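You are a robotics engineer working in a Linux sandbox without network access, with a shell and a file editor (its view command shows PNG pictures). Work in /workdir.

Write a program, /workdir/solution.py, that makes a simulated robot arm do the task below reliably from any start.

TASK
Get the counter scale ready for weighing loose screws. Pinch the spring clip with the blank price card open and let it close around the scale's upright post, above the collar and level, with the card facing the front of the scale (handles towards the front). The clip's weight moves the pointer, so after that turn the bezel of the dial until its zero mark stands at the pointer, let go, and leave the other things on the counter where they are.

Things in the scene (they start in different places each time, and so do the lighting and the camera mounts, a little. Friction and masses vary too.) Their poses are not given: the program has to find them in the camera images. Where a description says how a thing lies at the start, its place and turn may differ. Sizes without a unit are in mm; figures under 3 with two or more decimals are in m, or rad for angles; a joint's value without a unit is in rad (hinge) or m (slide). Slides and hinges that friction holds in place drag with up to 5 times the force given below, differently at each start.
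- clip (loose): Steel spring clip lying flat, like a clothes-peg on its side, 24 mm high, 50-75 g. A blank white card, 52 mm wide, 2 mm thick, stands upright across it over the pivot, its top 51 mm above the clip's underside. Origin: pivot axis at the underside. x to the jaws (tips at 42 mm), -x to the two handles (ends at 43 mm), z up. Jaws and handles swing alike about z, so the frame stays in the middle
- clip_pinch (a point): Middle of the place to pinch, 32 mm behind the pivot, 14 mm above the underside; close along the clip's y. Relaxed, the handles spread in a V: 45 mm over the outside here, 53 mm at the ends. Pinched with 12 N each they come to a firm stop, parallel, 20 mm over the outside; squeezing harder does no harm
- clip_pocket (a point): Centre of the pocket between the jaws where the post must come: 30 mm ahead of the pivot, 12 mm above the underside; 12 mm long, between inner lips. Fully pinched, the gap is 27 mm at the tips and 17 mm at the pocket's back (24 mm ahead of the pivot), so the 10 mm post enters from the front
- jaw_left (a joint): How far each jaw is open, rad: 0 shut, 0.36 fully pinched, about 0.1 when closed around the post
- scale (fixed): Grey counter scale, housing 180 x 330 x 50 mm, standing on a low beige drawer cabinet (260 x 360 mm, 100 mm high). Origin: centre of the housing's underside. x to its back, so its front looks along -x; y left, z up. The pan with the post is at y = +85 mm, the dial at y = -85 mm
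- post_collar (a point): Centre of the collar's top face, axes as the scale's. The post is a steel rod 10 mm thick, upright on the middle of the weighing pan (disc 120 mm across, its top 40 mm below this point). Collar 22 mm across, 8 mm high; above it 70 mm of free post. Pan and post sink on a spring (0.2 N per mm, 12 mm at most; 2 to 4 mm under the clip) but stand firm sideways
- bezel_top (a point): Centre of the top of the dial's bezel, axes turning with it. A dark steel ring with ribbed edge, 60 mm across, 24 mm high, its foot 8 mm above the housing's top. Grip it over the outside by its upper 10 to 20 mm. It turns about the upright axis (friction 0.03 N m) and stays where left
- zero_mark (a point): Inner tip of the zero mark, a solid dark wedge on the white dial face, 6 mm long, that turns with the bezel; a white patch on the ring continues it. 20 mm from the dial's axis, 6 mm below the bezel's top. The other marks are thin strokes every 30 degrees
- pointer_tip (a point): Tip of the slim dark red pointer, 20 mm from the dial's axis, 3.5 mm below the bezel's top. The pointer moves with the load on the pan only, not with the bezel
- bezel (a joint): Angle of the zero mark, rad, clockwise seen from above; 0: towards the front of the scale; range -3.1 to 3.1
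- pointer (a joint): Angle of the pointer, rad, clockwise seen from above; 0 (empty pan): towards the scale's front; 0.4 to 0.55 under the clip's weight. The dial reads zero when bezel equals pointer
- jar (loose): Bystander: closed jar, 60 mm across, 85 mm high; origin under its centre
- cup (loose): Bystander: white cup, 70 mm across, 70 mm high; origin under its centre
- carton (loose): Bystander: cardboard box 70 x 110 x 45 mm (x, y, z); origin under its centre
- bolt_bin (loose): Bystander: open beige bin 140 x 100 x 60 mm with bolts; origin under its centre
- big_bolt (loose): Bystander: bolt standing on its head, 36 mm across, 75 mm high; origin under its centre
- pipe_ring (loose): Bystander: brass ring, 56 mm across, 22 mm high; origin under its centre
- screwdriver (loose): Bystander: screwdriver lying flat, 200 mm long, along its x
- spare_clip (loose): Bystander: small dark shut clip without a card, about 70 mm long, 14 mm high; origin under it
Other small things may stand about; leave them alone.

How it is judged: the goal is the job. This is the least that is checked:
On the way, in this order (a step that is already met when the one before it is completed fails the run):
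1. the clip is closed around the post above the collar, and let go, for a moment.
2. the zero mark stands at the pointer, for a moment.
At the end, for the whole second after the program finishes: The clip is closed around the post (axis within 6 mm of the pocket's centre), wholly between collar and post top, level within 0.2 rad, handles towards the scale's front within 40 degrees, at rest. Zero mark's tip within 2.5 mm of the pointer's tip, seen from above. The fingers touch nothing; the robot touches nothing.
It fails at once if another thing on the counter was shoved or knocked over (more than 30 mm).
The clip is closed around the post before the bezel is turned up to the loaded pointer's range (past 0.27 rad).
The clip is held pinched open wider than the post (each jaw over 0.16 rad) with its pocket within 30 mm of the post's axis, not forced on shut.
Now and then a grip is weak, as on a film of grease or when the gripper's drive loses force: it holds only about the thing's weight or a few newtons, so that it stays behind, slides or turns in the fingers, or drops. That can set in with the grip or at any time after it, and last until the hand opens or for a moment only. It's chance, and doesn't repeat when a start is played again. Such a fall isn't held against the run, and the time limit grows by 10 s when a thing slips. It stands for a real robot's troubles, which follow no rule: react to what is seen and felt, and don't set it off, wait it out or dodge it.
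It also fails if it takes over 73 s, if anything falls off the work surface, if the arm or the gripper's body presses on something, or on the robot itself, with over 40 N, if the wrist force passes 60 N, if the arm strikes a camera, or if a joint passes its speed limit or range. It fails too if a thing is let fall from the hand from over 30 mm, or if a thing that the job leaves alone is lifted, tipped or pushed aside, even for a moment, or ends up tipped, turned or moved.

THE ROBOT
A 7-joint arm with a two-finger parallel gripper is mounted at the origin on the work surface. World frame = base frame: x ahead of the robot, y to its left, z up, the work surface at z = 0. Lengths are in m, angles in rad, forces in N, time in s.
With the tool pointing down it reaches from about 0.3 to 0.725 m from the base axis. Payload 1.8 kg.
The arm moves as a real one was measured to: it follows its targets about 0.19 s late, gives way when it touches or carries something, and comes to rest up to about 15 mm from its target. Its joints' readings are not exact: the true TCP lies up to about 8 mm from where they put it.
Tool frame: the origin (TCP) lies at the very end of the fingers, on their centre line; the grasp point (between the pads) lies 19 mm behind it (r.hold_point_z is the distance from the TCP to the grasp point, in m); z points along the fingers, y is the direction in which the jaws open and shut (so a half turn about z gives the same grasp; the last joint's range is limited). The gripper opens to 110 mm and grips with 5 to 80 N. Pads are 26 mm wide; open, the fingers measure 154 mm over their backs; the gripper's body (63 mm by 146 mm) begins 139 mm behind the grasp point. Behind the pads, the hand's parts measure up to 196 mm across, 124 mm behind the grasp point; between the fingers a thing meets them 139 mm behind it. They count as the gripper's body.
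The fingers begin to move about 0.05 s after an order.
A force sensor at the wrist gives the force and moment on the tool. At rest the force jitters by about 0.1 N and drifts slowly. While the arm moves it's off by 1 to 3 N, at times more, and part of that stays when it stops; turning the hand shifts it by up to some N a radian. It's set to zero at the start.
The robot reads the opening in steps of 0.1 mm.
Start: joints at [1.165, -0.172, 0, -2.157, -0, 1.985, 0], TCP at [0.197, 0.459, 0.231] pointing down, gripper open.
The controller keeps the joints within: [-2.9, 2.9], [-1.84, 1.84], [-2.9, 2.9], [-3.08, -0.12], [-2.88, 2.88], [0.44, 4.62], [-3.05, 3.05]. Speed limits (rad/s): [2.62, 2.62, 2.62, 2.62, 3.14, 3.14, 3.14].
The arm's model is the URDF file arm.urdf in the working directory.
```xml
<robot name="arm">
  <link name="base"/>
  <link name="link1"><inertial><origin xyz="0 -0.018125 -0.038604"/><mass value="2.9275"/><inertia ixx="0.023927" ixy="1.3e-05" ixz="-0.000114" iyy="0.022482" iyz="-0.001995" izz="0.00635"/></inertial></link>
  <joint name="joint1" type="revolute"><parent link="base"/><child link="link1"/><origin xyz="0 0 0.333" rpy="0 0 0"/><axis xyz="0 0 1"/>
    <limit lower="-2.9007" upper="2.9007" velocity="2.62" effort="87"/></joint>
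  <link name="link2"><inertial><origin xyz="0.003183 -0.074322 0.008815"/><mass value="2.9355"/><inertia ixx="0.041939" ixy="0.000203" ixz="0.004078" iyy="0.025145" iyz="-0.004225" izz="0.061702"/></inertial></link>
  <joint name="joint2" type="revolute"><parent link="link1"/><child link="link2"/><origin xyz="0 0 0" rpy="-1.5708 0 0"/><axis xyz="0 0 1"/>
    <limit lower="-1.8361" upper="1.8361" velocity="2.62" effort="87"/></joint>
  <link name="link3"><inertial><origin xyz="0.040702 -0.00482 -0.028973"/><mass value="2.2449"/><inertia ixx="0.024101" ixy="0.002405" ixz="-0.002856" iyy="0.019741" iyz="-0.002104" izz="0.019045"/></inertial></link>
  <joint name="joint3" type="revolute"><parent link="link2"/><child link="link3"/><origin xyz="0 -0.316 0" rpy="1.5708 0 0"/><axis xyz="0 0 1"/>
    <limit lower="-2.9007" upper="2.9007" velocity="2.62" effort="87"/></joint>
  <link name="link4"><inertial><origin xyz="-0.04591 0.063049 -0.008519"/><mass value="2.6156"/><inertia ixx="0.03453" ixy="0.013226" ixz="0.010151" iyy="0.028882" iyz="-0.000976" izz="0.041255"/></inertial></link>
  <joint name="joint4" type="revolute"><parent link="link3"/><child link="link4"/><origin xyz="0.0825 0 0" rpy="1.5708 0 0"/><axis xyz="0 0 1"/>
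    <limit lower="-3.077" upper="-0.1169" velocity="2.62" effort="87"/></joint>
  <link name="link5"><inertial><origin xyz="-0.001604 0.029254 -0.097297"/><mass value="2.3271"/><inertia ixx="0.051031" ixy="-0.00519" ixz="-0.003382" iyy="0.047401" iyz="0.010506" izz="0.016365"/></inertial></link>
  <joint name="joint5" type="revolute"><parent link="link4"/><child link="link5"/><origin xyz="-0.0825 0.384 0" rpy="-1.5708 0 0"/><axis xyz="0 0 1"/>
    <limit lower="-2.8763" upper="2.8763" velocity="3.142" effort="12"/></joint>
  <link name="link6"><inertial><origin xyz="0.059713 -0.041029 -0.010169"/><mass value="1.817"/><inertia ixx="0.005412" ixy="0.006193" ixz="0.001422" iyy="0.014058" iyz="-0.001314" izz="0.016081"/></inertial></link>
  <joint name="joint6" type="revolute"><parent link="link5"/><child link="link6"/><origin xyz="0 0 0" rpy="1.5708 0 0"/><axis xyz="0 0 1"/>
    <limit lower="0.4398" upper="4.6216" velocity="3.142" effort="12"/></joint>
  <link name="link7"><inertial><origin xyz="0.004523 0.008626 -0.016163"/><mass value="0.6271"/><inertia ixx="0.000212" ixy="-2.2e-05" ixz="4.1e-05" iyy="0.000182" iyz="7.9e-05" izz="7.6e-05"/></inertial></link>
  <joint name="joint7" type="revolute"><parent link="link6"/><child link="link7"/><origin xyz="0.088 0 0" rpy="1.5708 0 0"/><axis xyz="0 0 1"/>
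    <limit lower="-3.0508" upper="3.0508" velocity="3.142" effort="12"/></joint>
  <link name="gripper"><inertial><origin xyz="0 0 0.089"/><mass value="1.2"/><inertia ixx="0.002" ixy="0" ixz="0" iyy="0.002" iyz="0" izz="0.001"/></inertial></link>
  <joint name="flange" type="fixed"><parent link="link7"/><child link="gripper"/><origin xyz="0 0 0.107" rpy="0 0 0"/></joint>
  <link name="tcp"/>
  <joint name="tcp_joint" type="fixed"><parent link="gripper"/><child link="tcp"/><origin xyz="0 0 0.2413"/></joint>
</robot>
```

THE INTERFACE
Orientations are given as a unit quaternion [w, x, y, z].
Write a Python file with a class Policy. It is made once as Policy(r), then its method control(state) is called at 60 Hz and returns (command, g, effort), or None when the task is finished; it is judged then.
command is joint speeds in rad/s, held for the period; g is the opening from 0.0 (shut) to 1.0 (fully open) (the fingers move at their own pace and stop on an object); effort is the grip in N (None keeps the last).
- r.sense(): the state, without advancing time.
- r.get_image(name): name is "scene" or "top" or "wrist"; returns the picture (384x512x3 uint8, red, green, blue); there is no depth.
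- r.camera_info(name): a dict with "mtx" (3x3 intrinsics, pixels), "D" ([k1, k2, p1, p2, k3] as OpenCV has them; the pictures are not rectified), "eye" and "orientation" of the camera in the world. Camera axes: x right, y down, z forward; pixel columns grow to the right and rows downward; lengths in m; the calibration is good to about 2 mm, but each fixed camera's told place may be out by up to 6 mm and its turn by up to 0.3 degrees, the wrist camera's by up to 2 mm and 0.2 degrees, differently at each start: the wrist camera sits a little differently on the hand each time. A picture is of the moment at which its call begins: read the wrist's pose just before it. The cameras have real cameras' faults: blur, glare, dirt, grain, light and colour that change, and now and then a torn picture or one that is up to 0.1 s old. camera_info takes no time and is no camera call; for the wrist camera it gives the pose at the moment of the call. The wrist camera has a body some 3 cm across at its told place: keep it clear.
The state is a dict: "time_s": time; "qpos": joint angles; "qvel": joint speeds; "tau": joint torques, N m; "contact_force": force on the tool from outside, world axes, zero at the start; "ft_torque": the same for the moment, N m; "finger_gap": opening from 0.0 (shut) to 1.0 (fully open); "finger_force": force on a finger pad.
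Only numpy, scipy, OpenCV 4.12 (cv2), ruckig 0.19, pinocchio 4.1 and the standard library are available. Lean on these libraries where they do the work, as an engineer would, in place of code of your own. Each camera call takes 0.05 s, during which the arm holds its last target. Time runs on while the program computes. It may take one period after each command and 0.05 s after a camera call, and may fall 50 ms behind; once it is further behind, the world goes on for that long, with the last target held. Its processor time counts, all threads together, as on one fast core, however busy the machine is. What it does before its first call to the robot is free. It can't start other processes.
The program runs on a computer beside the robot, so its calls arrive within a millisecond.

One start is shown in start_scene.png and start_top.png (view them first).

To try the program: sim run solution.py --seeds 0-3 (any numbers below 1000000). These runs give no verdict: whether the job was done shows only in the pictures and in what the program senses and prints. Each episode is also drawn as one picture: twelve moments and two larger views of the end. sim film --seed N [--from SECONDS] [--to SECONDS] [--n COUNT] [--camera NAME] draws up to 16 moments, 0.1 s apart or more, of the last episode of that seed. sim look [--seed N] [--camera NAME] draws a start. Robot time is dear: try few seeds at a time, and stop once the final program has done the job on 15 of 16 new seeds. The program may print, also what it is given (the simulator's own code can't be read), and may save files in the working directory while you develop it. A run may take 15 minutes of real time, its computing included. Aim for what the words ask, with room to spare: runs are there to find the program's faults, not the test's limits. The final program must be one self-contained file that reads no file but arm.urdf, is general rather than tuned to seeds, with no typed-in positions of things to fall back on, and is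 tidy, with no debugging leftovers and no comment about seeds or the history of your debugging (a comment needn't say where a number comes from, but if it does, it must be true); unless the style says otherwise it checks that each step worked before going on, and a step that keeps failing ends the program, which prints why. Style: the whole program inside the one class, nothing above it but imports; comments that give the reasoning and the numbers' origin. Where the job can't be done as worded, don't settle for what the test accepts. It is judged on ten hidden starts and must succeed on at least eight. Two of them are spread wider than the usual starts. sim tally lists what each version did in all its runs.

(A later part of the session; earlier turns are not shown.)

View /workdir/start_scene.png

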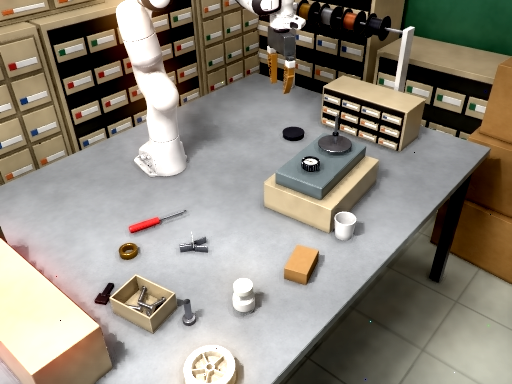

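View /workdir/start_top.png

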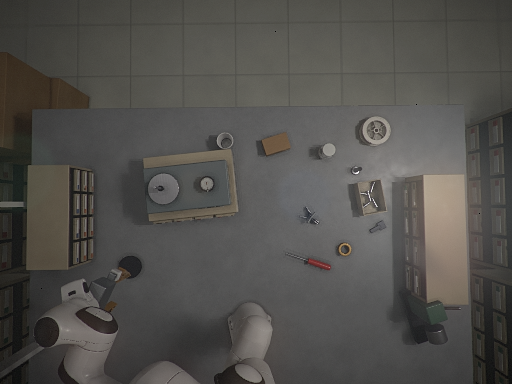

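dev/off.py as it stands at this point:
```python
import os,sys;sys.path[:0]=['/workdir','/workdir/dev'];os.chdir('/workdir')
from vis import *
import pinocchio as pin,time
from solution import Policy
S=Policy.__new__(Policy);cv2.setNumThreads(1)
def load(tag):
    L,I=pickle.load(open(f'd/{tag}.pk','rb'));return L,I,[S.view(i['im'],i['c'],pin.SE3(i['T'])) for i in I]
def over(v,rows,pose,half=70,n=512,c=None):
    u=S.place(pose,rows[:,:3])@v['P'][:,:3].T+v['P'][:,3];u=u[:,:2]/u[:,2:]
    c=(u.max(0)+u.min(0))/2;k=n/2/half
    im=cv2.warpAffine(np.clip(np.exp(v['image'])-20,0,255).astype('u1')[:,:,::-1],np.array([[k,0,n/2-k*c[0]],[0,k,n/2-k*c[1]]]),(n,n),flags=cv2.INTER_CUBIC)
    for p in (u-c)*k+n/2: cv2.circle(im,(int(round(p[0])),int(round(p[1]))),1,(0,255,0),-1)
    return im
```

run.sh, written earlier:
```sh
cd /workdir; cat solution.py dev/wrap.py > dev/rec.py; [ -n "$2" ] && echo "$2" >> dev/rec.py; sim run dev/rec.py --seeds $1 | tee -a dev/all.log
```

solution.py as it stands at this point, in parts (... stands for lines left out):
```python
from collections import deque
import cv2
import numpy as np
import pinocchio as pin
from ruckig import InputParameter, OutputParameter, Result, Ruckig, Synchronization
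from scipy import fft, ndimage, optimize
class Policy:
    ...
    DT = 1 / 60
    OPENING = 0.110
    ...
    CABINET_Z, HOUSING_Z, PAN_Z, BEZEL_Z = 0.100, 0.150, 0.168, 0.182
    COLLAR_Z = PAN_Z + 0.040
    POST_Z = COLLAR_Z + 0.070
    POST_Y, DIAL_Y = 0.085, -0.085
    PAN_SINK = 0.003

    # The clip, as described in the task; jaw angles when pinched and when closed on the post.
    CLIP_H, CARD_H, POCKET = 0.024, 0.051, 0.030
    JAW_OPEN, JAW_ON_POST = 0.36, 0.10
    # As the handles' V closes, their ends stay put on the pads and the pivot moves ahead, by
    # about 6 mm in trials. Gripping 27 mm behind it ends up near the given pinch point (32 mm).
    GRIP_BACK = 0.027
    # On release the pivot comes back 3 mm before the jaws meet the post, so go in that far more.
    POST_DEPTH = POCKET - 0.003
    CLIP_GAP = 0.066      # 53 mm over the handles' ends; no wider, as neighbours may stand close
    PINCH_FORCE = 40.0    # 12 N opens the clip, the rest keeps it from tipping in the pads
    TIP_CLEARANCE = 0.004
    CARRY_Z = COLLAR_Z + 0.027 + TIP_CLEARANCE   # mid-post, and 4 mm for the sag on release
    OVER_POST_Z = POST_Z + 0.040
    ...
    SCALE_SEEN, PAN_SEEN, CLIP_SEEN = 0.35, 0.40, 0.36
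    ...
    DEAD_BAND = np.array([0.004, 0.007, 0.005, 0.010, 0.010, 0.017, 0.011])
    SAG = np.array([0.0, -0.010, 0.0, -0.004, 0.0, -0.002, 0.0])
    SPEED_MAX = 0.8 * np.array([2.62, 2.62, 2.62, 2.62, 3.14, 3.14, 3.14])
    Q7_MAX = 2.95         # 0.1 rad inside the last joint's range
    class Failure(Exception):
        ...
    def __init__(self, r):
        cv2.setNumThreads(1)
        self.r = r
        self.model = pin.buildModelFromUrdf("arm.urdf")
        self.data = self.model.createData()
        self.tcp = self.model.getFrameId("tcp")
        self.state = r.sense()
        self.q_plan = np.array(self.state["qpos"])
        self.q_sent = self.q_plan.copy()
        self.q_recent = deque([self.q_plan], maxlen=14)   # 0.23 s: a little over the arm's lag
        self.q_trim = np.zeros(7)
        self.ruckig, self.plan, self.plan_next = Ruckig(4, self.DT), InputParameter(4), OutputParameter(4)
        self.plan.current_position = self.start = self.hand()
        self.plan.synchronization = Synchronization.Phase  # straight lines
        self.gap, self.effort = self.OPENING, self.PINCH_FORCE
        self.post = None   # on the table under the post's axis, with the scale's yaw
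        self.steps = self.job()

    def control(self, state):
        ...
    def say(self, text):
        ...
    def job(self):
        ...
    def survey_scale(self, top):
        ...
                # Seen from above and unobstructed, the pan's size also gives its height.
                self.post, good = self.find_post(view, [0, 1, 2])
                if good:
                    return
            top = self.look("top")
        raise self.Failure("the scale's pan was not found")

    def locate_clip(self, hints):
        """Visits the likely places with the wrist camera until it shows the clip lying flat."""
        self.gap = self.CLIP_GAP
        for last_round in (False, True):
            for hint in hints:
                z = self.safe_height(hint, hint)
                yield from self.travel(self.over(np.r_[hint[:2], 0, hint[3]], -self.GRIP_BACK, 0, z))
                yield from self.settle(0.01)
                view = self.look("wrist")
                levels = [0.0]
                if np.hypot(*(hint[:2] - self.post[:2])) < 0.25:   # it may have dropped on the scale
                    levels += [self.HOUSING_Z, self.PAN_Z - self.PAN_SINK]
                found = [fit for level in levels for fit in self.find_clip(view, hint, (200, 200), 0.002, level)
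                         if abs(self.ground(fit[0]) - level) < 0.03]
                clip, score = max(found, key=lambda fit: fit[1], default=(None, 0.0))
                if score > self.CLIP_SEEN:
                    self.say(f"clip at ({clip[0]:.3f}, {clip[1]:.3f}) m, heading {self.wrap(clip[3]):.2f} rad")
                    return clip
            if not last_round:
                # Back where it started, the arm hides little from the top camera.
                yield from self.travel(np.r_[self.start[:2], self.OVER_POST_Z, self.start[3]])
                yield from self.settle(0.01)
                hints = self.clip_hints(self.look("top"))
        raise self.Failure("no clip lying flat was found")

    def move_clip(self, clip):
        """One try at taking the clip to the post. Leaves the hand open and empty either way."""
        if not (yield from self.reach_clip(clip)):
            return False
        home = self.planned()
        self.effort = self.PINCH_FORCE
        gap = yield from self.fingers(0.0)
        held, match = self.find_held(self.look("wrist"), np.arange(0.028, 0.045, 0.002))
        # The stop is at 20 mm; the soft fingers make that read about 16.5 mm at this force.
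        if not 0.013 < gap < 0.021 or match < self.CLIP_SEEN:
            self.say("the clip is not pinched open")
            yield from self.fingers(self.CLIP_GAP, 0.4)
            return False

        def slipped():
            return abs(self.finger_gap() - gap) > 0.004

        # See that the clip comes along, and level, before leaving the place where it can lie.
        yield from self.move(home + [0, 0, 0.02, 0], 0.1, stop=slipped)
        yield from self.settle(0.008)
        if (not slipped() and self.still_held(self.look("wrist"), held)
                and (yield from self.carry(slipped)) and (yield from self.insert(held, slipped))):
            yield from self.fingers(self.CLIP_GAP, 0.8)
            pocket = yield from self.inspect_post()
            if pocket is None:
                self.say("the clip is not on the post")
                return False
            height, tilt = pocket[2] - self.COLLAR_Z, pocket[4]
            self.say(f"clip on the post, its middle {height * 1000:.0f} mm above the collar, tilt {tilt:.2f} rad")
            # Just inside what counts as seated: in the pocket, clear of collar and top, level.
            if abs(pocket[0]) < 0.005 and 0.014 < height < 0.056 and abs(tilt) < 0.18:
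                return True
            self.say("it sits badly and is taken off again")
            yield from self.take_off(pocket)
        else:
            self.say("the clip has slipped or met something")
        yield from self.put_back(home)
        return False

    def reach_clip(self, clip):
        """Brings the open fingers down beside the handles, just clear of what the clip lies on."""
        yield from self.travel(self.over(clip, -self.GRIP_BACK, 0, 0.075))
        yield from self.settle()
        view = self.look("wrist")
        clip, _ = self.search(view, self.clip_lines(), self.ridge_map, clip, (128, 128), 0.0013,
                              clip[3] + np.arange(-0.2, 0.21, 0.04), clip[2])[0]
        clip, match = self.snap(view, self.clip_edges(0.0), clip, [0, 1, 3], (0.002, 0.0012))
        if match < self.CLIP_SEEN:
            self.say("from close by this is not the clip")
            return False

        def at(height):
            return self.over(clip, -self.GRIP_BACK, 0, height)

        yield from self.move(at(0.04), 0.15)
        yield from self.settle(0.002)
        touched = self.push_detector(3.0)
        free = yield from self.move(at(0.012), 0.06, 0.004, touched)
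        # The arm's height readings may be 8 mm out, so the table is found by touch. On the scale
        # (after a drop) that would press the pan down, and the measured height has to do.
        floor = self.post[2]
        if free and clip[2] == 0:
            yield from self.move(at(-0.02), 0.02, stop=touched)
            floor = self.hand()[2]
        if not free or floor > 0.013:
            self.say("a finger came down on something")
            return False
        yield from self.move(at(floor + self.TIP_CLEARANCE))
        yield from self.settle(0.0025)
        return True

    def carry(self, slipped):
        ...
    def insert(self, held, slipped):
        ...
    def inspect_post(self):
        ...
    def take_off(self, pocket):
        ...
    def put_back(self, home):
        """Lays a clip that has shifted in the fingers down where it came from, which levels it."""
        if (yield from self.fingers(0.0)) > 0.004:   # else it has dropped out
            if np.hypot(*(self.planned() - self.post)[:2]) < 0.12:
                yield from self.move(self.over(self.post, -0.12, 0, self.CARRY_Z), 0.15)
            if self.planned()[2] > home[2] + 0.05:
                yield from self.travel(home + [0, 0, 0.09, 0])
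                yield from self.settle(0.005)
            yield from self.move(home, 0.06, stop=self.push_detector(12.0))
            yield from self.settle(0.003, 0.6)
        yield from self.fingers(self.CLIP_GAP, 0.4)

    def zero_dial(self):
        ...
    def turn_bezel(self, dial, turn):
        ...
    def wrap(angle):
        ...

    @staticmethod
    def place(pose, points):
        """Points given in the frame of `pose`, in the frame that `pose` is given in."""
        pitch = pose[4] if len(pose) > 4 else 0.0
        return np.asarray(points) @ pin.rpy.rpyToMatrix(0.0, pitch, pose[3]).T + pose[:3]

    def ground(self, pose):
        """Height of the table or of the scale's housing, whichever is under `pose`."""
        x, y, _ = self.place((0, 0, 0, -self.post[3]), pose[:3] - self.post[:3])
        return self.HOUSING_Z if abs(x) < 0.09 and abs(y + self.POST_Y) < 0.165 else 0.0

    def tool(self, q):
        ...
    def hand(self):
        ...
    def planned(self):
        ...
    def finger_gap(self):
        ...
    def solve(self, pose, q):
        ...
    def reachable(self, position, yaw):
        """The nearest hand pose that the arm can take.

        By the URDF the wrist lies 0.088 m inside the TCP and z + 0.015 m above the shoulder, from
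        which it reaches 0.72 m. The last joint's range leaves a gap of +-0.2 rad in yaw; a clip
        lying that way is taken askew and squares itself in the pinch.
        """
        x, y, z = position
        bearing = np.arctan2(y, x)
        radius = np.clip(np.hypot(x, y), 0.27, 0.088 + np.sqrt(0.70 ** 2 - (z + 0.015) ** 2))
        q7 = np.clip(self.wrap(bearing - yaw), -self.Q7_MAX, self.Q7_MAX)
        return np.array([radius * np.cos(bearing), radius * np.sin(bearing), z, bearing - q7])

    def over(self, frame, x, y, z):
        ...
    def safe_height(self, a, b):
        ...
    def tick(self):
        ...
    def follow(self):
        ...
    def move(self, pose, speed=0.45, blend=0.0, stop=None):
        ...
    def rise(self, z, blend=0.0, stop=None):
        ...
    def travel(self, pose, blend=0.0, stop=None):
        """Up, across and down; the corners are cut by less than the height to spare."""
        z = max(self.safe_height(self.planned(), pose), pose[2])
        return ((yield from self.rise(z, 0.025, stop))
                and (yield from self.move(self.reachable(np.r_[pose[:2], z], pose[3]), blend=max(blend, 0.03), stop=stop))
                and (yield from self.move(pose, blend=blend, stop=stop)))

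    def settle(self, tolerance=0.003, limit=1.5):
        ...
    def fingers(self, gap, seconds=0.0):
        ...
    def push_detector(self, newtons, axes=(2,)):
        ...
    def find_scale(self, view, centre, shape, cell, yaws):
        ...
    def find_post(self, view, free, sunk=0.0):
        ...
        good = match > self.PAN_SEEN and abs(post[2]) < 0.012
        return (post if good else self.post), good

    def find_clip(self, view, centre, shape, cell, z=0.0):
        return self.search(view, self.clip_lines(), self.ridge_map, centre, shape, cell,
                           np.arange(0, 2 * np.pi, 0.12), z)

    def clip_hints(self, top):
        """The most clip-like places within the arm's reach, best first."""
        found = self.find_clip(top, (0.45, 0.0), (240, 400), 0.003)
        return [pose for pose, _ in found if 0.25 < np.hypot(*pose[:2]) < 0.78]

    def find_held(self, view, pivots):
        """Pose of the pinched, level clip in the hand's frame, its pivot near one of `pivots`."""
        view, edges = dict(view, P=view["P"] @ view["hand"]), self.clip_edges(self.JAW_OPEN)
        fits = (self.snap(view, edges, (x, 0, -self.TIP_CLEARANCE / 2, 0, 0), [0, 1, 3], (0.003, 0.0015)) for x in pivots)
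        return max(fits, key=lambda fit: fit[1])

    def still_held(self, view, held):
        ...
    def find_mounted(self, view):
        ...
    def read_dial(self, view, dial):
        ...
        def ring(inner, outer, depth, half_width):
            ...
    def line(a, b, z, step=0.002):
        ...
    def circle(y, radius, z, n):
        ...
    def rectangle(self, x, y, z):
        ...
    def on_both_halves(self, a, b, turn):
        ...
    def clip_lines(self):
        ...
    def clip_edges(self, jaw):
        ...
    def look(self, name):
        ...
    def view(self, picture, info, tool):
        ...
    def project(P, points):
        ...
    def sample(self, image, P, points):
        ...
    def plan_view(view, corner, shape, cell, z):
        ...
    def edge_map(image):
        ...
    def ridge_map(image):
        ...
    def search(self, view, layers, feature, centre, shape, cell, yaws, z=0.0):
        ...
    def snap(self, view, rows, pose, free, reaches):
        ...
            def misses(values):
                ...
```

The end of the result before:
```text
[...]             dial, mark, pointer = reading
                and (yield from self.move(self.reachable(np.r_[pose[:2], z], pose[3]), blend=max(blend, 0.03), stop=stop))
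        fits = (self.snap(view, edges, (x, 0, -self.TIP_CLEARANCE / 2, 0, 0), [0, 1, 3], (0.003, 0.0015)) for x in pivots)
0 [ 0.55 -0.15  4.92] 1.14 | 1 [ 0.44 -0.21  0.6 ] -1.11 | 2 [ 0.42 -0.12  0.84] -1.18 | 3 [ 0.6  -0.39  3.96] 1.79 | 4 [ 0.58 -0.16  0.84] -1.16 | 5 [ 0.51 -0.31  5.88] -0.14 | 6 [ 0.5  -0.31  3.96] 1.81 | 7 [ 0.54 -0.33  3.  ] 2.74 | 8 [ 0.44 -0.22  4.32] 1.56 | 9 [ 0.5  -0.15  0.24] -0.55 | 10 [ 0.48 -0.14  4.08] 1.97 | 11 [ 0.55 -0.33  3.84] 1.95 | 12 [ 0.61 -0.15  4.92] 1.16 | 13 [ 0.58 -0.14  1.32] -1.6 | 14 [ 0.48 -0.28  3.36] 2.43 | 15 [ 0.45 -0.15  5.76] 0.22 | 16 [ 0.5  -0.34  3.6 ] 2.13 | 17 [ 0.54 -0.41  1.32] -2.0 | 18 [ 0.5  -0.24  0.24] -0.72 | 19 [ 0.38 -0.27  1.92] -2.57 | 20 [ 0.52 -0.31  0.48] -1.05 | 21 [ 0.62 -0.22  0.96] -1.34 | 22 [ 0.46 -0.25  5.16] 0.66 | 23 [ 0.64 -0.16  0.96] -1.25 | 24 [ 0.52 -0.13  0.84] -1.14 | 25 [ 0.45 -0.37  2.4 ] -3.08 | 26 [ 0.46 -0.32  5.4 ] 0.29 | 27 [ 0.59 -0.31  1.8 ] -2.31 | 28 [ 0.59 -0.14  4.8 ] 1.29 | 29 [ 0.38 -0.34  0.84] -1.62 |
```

```bash
cd /workdir; python - <<'E'
s=open('solution.py').read()
def rep(a,b):
    global s
    assert a in s,a
    s=s.replace(a,b)
rep('''        if (not slipped() and self.still_held(self.look("wrist"), held)
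                and (yield from self.carry(slipped)) and (yield from self.insert(held, slipped))):
''','''        inserted = (not slipped() and self.still_held(self.look("wrist"), held)
                    and (yield from self.carry(slipped)) and (yield from self.insert(held, slipped)))
        # If the grip gave way with the post in the pocket, the jaws have shut on it by themselves.
        at_post = np.hypot(*(self.hand() - self.post)[:2]) < held[0] + self.POCKET + 0.005
        if inserted or (at_post and slipped()):
''')
rep('''        return ((yield from self.rise(z, 0.025, stop))
                and (yield from self.move(self.reachable(np.r_[pose[:2], z], pose[3]), blend=max(blend, 0.03), stop=stop))
''','''        above = self.reachable(np.r_[pose[:2], z], pose[3])
        return ((yield from self.rise(z, 0.025, stop))
                and (yield from self.move(above, blend=max(blend, 0.03), stop=stop))
''')
rep('''        fits = (self.snap(view, edges, (x, 0, -self.TIP_CLEARANCE / 2, 0, 0), [0, 1, 3], (0.003, 0.0015)) for x in pivots)
''','''        fits = (self.snap(view, edges, (x, 0, -self.TIP_CLEARANCE / 2, 0, 0), [0, 1, 3], (0.003, 0.0015))
                for x in pivots)
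''')
rep("about 6 mm in trials. Gripping 27 mm behind it ends up near","6 to 10 mm in trials. Gripping 27 mm behind it ends up near")
open('solution.py','w').write(s)
E
sh run.sh 25 "
_c=Policy.control
def _d(s,st):
    o=_c(s,st)
    if o and s.post is not None and s.gap<.001 and s.hand()[2]>.2 and np.hypot(*(s.hand()-s.post)[:2])<.066 and not hasattr(s,'x'): s.w=1
    if o and hasattr(s,'w') and not hasattr(s,'x'):
        if s.gap>.05: s.x=1
        else: o=(o[0],o[1],5.)
    return o
Policy.control=_d"; cd dev; python -c "
from off import *
import glob
t=max(glob.glob('d/*.pk'),key=os.path.getmtime)[2:-3]
L,I,V=load(t);print(L[:,14].min(),L[:,14].max());mont([I[k]['im'][:,:,::-1] for k in (2,3,4,6,7,len(I)-1)])"
```

View /workdir/m.png

```text
seed 25: ran (44.18 s, 0.65 s of it while the program computed)
  peaks (forces smoothed over 0.04 s; joint_speed as a share of its limit): {'wrist_N': 9.82, 'joint_speed': 0.7}
  printed:
    [ 5.4 s] clip at (0.433, -0.390) m, heading 2.40 rad
    [12.1 s] a finger came down on something
    [13.9 s] clip at (0.487, -0.392) m, heading 2.40 rad
    [33.0 s] clip on the post, its middle 31 mm above the collar, tilt -0.12 rad
    [34.8 s] pointer at 0.51 rad, zero mark at -0.61 rad
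    [42.7 s] pointer at 0.51 rad, zero mark at 0.52 rad
    END 42.7333
    [42.7 s] done
    tag 58847
seed 25 drawn, picture: /workdir/pics/film_22_25.png
1 run
-2.9502734933321237 2.9516364903686276
```

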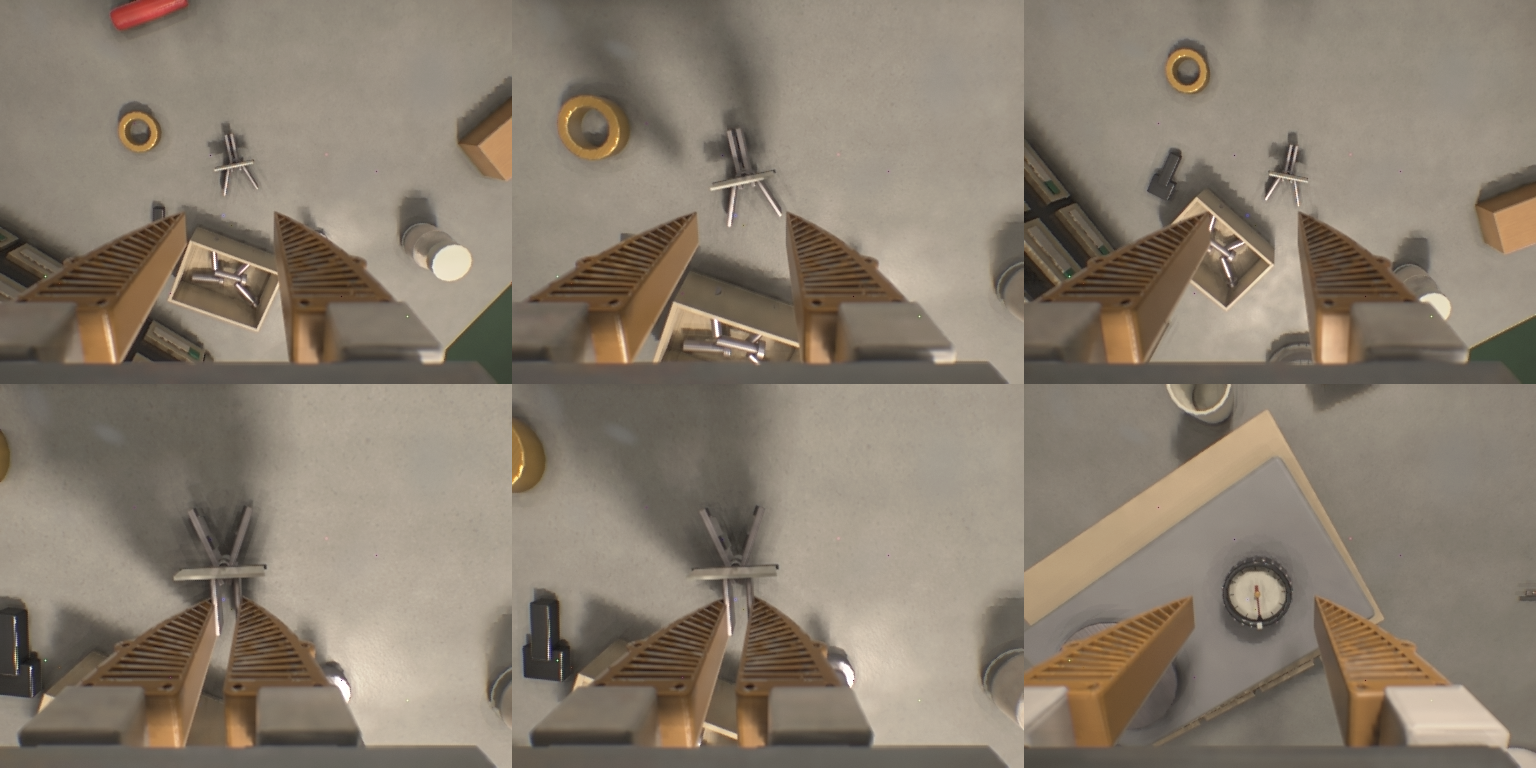

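```bash
cd /workdir; python - <<'E'
s=open('solution.py').read()
def rep(a,b):
    global s
    assert a in s,a
    s=s.replace(a,b)
rep('''        q7 = np.clip(self.wrap(bearing - yaw), -self.Q7_MAX, self.Q7_MAX)
''','''        q7 = self.wrap(bearing - yaw)
        if abs(q7) > np.pi - 0.08 and abs(self.q_plan[6]) > 2.5:   # mid-gap, keep to the present side
            q7 = np.copysign(q7, self.q_plan[6])
        q7 = np.clip(q7, -self.Q7_MAX, self.Q7_MAX)
''')
rep('''        yield from self.move(at(0.04), 0.15)
''','''        if abs(at(0.04)[3] - self.planned()[3]) > 1.0:   # the wrist has to go round: not down here
            yield from self.travel(at(0.075))
        yield from self.move(at(0.04), 0.15)
''')
rep('''        def at(height):
            return self.over(clip, -self.GRIP_BACK, 0, height)

        if abs(at(0.04)[3] - self.planned()[3]) > 1.0:   # the wrist has to go round: not down here
''','''        grip = self.over(clip, -self.GRIP_BACK, 0, 0)

        def at(height):
            return grip + [0, 0, height, 0]

        if abs(grip[3] - self.planned()[3]) > 1.0:   # the wrist has to go right round: not down here
''')
open('solution.py','w').write(s)
E
sim run solution.py --seeds 25; sim run solution.py --seeds 1000-1007
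```

```text
seed 25: ran (32.54 s, 0.61 s of it while the program computed)
  peaks (forces smoothed over 0.04 s; joint_speed as a share of its limit): {'wrist_N': 8.28, 'joint_speed': 0.69}
  printed:
    [ 5.4 s] clip at (0.433, -0.390) m, heading 2.40 rad
    [21.4 s] clip on the post, its middle 31 mm above the collar, tilt -0.11 rad
    [23.1 s] pointer at 0.51 rad, zero mark at -0.62 rad
    [31.1 s] pointer at 0.52 rad, zero mark at 0.53 rad
    [31.1 s] done
seed 25 drawn, picture: /workdir/pics/film_23_25.png
1 run
seed 1000: ran (30.65 s, 0.55 s of it while the program computed)
  peaks (forces smoothed over 0.04 s; joint_speed as a share of its limit): {'wrist_N': 6.7, 'joint_speed': 0.69}
  printed:
    [ 5.2 s] clip at (0.439, -0.258) m, heading 1.68 rad
    [21.1 s] clip on the post, its middle 30 mm above the collar, tilt -0.13 rad
    [22.9 s] pointer at 0.47 rad, zero mark at -0.81 rad
    [29.2 s] pointer at 0.47 rad, zero mark at 0.47 rad
    [29.2 s] done
seed 1001: ran (34.39 s, 0.47 s of it while the program computed)
  peaks (forces smoothed over 0.04 s; joint_speed as a share of its limit): {'wrist_N': 11.74, 'joint_speed': 0.58}
  printed:
    [ 5.0 s] clip at (0.441, -0.213) m, heading 0.72 rad
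    [20.2 s] clip on the post, its middle 26 mm above the collar, tilt -0.12 rad
    [21.9 s] pointer at 0.55 rad, zero mark at -0.16 rad
    [27.9 s] pointer at 0.54 rad, zero mark at 0.61 rad
    [32.9 s] pointer at 0.53 rad, zero mark at 0.52 rad
    [32.9 s] done
seed 1002: ran (30.52 s, 0.55 s of it while the program computed)
  peaks (forces smoothed over 0.04 s; joint_speed as a share of its limit): {'wrist_N': 3.92, 'joint_speed': 0.52}
  printed:
    [ 5.3 s] clip at (0.586, -0.380) m, heading -1.36 rad
    [20.9 s] clip on the post, its middle 32 mm above the collar, tilt -0.07 rad
    [22.6 s] pointer at 0.47 rad, zero mark at -0.59 rad
    [29.1 s] pointer at 0.49 rad, zero mark at 0.48 rad
    [29.1 s] done
seed 1003: ran (29.43 s, 0.6 s of it while the program computed)
  peaks (forces smoothed over 0.04 s; joint_speed as a share of its limit): {'wrist_N': 6.04, 'joint_speed': 0.43}
  printed:
    [ 5.3 s] clip at (0.496, -0.283) m, heading -0.40 rad
    [21.0 s] clip on the post, its middle 32 mm above the collar, tilt -0.05 rad
    [22.6 s] pointer at 0.42 rad, zero mark at -0.25 rad
    [28.0 s] pointer at 0.42 rad, zero mark at 0.41 rad
    [28.0 s] done
seed 1004: ran (33.64 s, 0.79 s of it while the program computed)
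  peaks (forces smoothed over 0.04 s; joint_speed as a share of its limit): {'wrist_N': 5.0, 'joint_speed': 0.69}
  printed:
    [ 5.5 s] clip at (0.558, -0.310) m, heading 2.40 rad
    [22.3 s] clip on the post, its middle 28 mm above the collar, tilt -0.10 rad
    [24.0 s] pointer at 0.46 rad, zero mark at -0.96 rad
    [32.2 s] pointer at 0.48 rad, zero mark at 0.47 rad
    [32.2 s] done
seed 1005: ran (16.75 s, 0.65 s of it while the program computed)
  peaks (forces smoothed over 0.04 s; joint_speed as a share of its limit): {'wrist_N': 3.57, 'joint_speed': 0.5}
  printed:
    [15.2 s] giving up: no clip lying flat was found
seed 1006: ran (31.67 s, 0.54 s of it while the program computed)
  peaks (forces smoothed over 0.04 s; joint_speed as a share of its limit): {'wrist_N': 6.56, 'joint_speed': 0.54}
  printed:
    [ 5.2 s] clip at (0.573, -0.294) m, heading -1.12 rad
    [20.6 s] clip on the post, its middle 28 mm above the collar, tilt -0.11 rad
    [22.4 s] pointer at 0.51 rad, zero mark at -0.90 rad
    [30.2 s] pointer at 0.54 rad, zero mark at 0.52 rad
    [30.2 s] done
seed 1007: ran (30.77 s, 0.41 s of it while the program computed)
  peaks (forces smoothed over 0.04 s; joint_speed as a share of its limit): {'wrist_N': 5.75, 'joint_speed': 0.41}
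  printed:
    [ 5.4 s] clip at (0.426, -0.389) m, heading -1.72 rad
    [21.8 s] clip on the post, its middle 29 mm above the collar, tilt -0.09 rad
    [23.8 s] pointer at 0.51 rad, zero mark at -0.12 rad
    [29.3 s] pointer at 0.52 rad, zero mark at 0.50 rad
    [29.3 s] done
seed 1000 drawn, picture: /workdir/pics/film_31_1000.png
seed 1001 drawn, picture: /workdir/pics/film_31_1001.png
seed 1002 drawn, picture: /workdir/pics/film_31_1002.png
seed 1003 drawn, picture: /workdir/pics/film_31_1003.png
seed 1004 drawn, picture: /workdir/pics/film_31_1004.png
seed 1005 drawn, picture: /workdir/pics/film_31_1005.png
seed 1006 drawn, picture: /workdir/pics/film_31_1006.png
seed 1007 drawn, picture: /workdir/pics/film_31_1007.png
8 run
```

```bash
cd /workdir; sh run.sh 1005; cd dev; python -c "
from off import *
import glob
t=max(glob.glob('d/*.pk'),key=os.path.getmtime)[2:-3]
L,I,V=load(t);H=S.find_clip(V[0],(0.45, 0.0), (240, 400), 0.003);print(H)
for k in range(2,5): print(I[k]['T'][:3,3],S.find_clip(V[k],I[k]['T'][:3,3],(200,200),.002))
mont([I[k]['im'][:,:,::-1] for k in range(6)])"
```

View /workdir/m.png

```text
seed 1005: ran (16.7 s, 0.6 s of it while the program computed)
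  peaks (forces smoothed over 0.04 s; joint_speed as a share of its limit): {'wrist_N': 3.57, 'joint_speed': 0.5}
  printed:
    [15.2 s] giving up: no clip lying flat was found
    tag 84211
seed 1005 drawn, picture: /workdir/pics/film_32_1005.png
1 run
[(array([ 0.735, -0.297,  0.   ,  3.24 ]), np.float64(0.12449539825320244)), (array([0.273, 0.459, 0.   , 6.   ]), np.float64(0.1160975843667984)), (array([0.462, 0.123, 0.   , 0.   ]), np.float64(0.11199444904923439))]
[0.2502 0.4665 0.2421] [(array([0.2182, 0.5565, 0.    , 1.32  ]), np.float64(0.15109069645404816)), (array([0.2902, 0.4905, 0.    , 0.12  ]), np.float64(0.1498335525393486)), (array([0.2362, 0.4485, 0.    , 4.32  ]), np.float64(0.1245895829051733))]
[0.4351 0.125  0.2361] [(array([0.4131, 0.271 , 0.    , 0.48  ]), np.float64(0.13382380455732346)), (array([0.4391, 0.111 , 0.    , 0.6   ]), np.float64(0.1218797042965889)), (array([0.5451, 0.003 , 0.    , 1.56  ]), np.float64(0.09859338402748108))]
[0.1997 0.4574 0.3173] [(array([0.2777, 0.4714, 0.    , 0.    ]), np.float64(0.08801237866282463)), (array([0.3577, 0.3034, 0.    , 3.12  ]), np.float64(0.0522860512137413)), (array([0.1477, 0.5354, 0.    , 3.72  ]), np.float64(0.049800723791122437))]
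```

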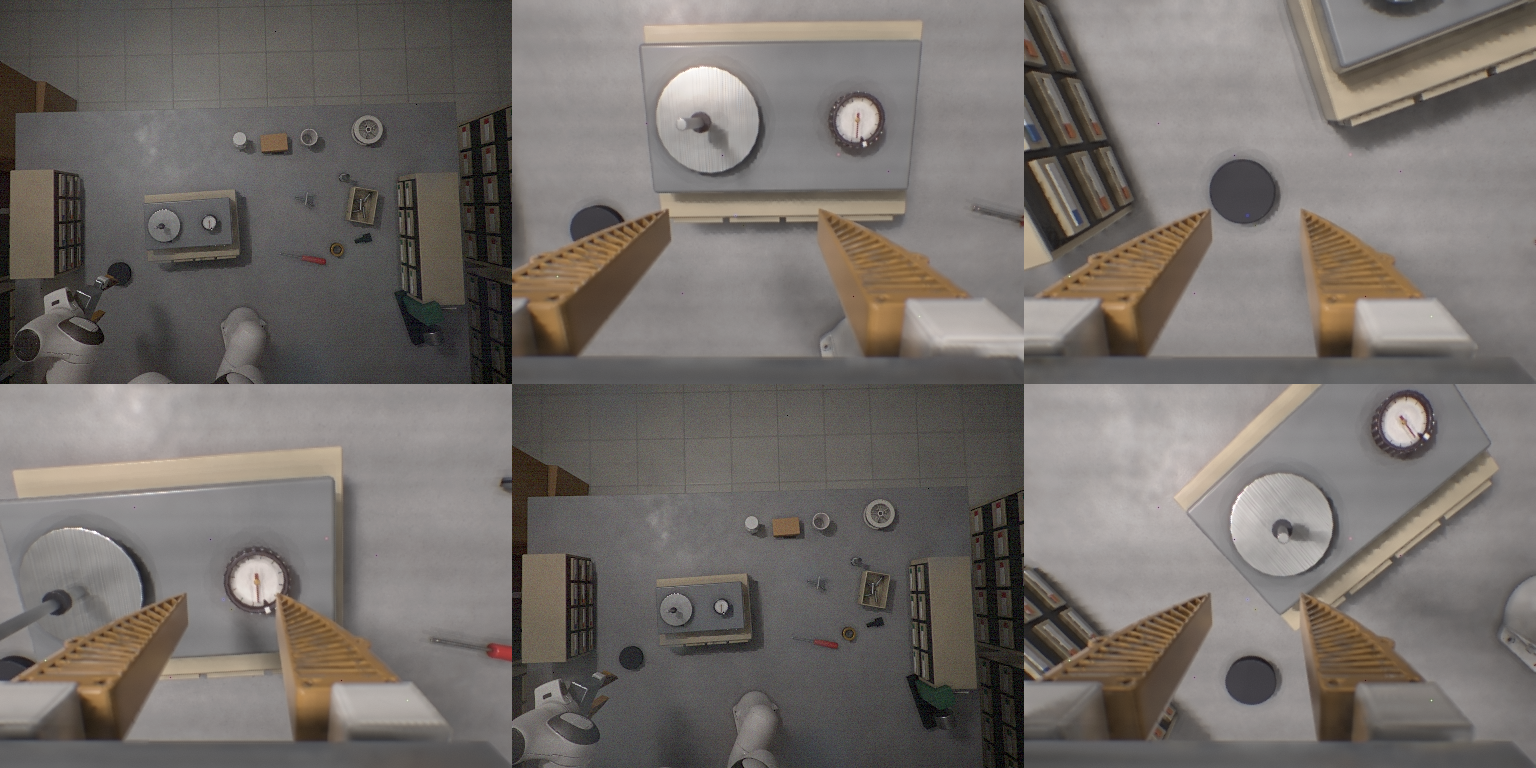

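```bash
cd /workdir; python - <<'E'
s=open('solution.py').read()
def rep(a,b):
    global s
    assert a in s,a
    s=s.replace(a,b)
def block(a,b,new):
    global s
    s=s[:s.index(a)]+new+s[s.index(b):]
block("    def locate_clip","    def move_clip",'''    def locate_clip(self, hints):
        """Looks with the wrist camera at the hinted places, then everywhere, for the clip lying flat."""
        self.gap = self.CLIP_GAP
        # One picture covers about 0.3 x 0.5 m, so two arcs of four take in the arm's reach.
        sweep = [np.array([radius * np.cos(bearing), radius * np.sin(bearing), 0, bearing])
                 for radius in (0.42, 0.60) for bearing in np.linspace(-0.7, 0.7, 4)]
        for spot in hints + sorted(sweep, key=self.from_post, reverse=True):
            yield from self.travel(self.over(np.r_[spot[:2], 0, spot[3]], -self.GRIP_BACK, 0, self.safe_height(spot, spot)))
            yield from self.settle(0.01)
            view = self.look("wrist")
            levels = [0.0]
            if self.from_post(spot) < 0.25:   # it may have dropped on the scale
                levels += [self.HOUSING_Z, self.PAN_Z - self.PAN_SINK]
            found = [fit for level in levels for fit in self.find_clip(view, spot, (256, 256), 0.002, level)
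                     if abs(self.ground(fit[0]) - level) < 0.03]
            clip, score = max(found, key=lambda fit: fit[1], default=(None, 0.0))
            if score > self.CLIP_SEEN:
                self.say(f"clip at ({clip[0]:.3f}, {clip[1]:.3f}) m, heading {self.wrap(clip[3]):.2f} rad")
                return clip
        raise self.Failure("no clip lying flat was found")

''')
rep('''            yield from self.travel(self.over(np.r_[spot[:2], 0, spot[3]], -self.GRIP_BACK, 0, self.safe_height(spot, spot)))
''','''            z = self.safe_height(spot, spot)
            yield from self.travel(self.over(np.r_[spot[:2], 0, spot[3]], -self.GRIP_BACK, 0, z))
''')
rep("self.plan.current_position = self.start = self.hand()","self.plan.current_position = self.hand()")
rep("np.hypot(*(self.hand() - self.post)[:2])","self.from_post(self.hand())")
rep("np.hypot(*(self.planned() - self.post)[:2])","self.from_post(self.planned())")
rep('''    def ground(self''','''    def from_post(self, pose):
        return np.hypot(*(pose[:2] - self.post[:2]))

    def ground(self''')
block("    def clip_hints","    def find_held",'''    def clip_hints(self, top):
        """The most clip-like place within reach; none if the picture shows nothing above its grain."""
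        found = self.find_clip(top, (0.45, 0.0), (240, 400), 0.003)
        return [pose for pose, score in found if score > 0.15 and 0.25 < np.hypot(*pose[:2]) < 0.78][:1]

''')
open('solution.py','w').write(s)
E
sh run.sh 1005; cd dev; python -c "
from off import *
L,I,V=load(84211)
for k in range(2,5): print(I[k]['T'][:3,3],S.find_clip(V[k],I[k]['T'][:3,3],(256,256),.002)[:2])
import glob
for f in sorted(glob.glob('d/*.pk')):
    t=f[2:-3]
    if t=='2228166':continue
    L,I,V=load(t);k=[k for k in range(2,len(I)) if I[k]['T'][1,3]<0 and I[k]['c']['eye'][2]<1][0];print(t,[round(x[1],2) for x in S.find_clip(V[k],I[k]['T'][:3,3],(256,256),.002)])
"
```

```text
seed 1005: ran (31.88 s, 0.58 s of it while the program computed)
  peaks (forces smoothed over 0.04 s; joint_speed as a share of its limit): {'wrist_N': 4.24, 'joint_speed': 0.7}
  printed:
    [ 5.5 s] clip at (0.517, -0.283) m, heading 1.44 rad
    [23.4 s] clip on the post, its middle 31 mm above the collar, tilt -0.13 rad
    [25.0 s] pointer at 0.52 rad, zero mark at -0.29 rad
    [30.4 s] pointer at 0.53 rad, zero mark at 0.51 rad
    END 30.4333
    [30.4 s] done
    tag 84211
seed 1005 drawn, picture: /workdir/pics/film_33_1005.png
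1 run
[ 0.4401 -0.3702  0.2421] [(array([ 0.5161, -0.2822,  0.    ,  1.44  ]), np.float64(0.6200137697160244)), (array([ 0.5661, -0.4822,  0.    ,  4.56  ]), np.float64(0.203506201505661))]
[ 0.5125 -0.3082  0.0749] [(array([ 0.5185, -0.2802,  0.    ,  1.44  ]), np.float64(0.6583513580262661)), (array([ 0.5245, -0.2202,  0.    ,  4.68  ]), np.float64(0.18609218951314688))]
[ 0.5157 -0.3082  0.0058] [(array([ 0.5257, -0.2742,  0.    ,  4.56  ]), np.float64(0.38263898342847824)), (array([ 0.7077, -0.2362,  0.    ,  4.56  ]), np.float64(0.248971750959754))]
1696 [np.float64(0.49), np.float64(0.18), np.float64(0.17)]
19027 [np.float64(0.66), np.float64(0.21), np.float64(0.2)]
26172 [np.float64(0.47), np.float64(0.2), np.float64(0.17)]
27890 [np.float64(0.66), np.float64(0.19), np.float64(0.19)]
2828 [np.float64(0.71), np.float64(0.22), np.float64(0.2)]
28321 [np.float64(0.56), np.float64(0.18), np.float64(0.15)]
51262 [np.float64(0.67), np.float64(0.22), np.float64(0.2)]
57486 [np.float64(0.74), np.float64(0.23), np.float64(0.19)]
58847 [np.float64(0.73), np.float64(0.21), np.float64(0.16)]
63420 [np.float64(0.6), np.float64(0.24), np.float64(0.22)]
7039 [np.float64(0.73), np.float64(0.21), np.float64(0.2)]
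83299 [np.float64(0.76), np.float64(0.21), np.float64(0.21)]
84211 [np.float64(0.62), np.float64(0.2), np.float64(0.2)]
86958 [np.float64(0.78), np.float64(0.2), np.float64(0.18)]
89846 [np.float64(0.73), np.float64(0.2), np.float64(0.2)]
```

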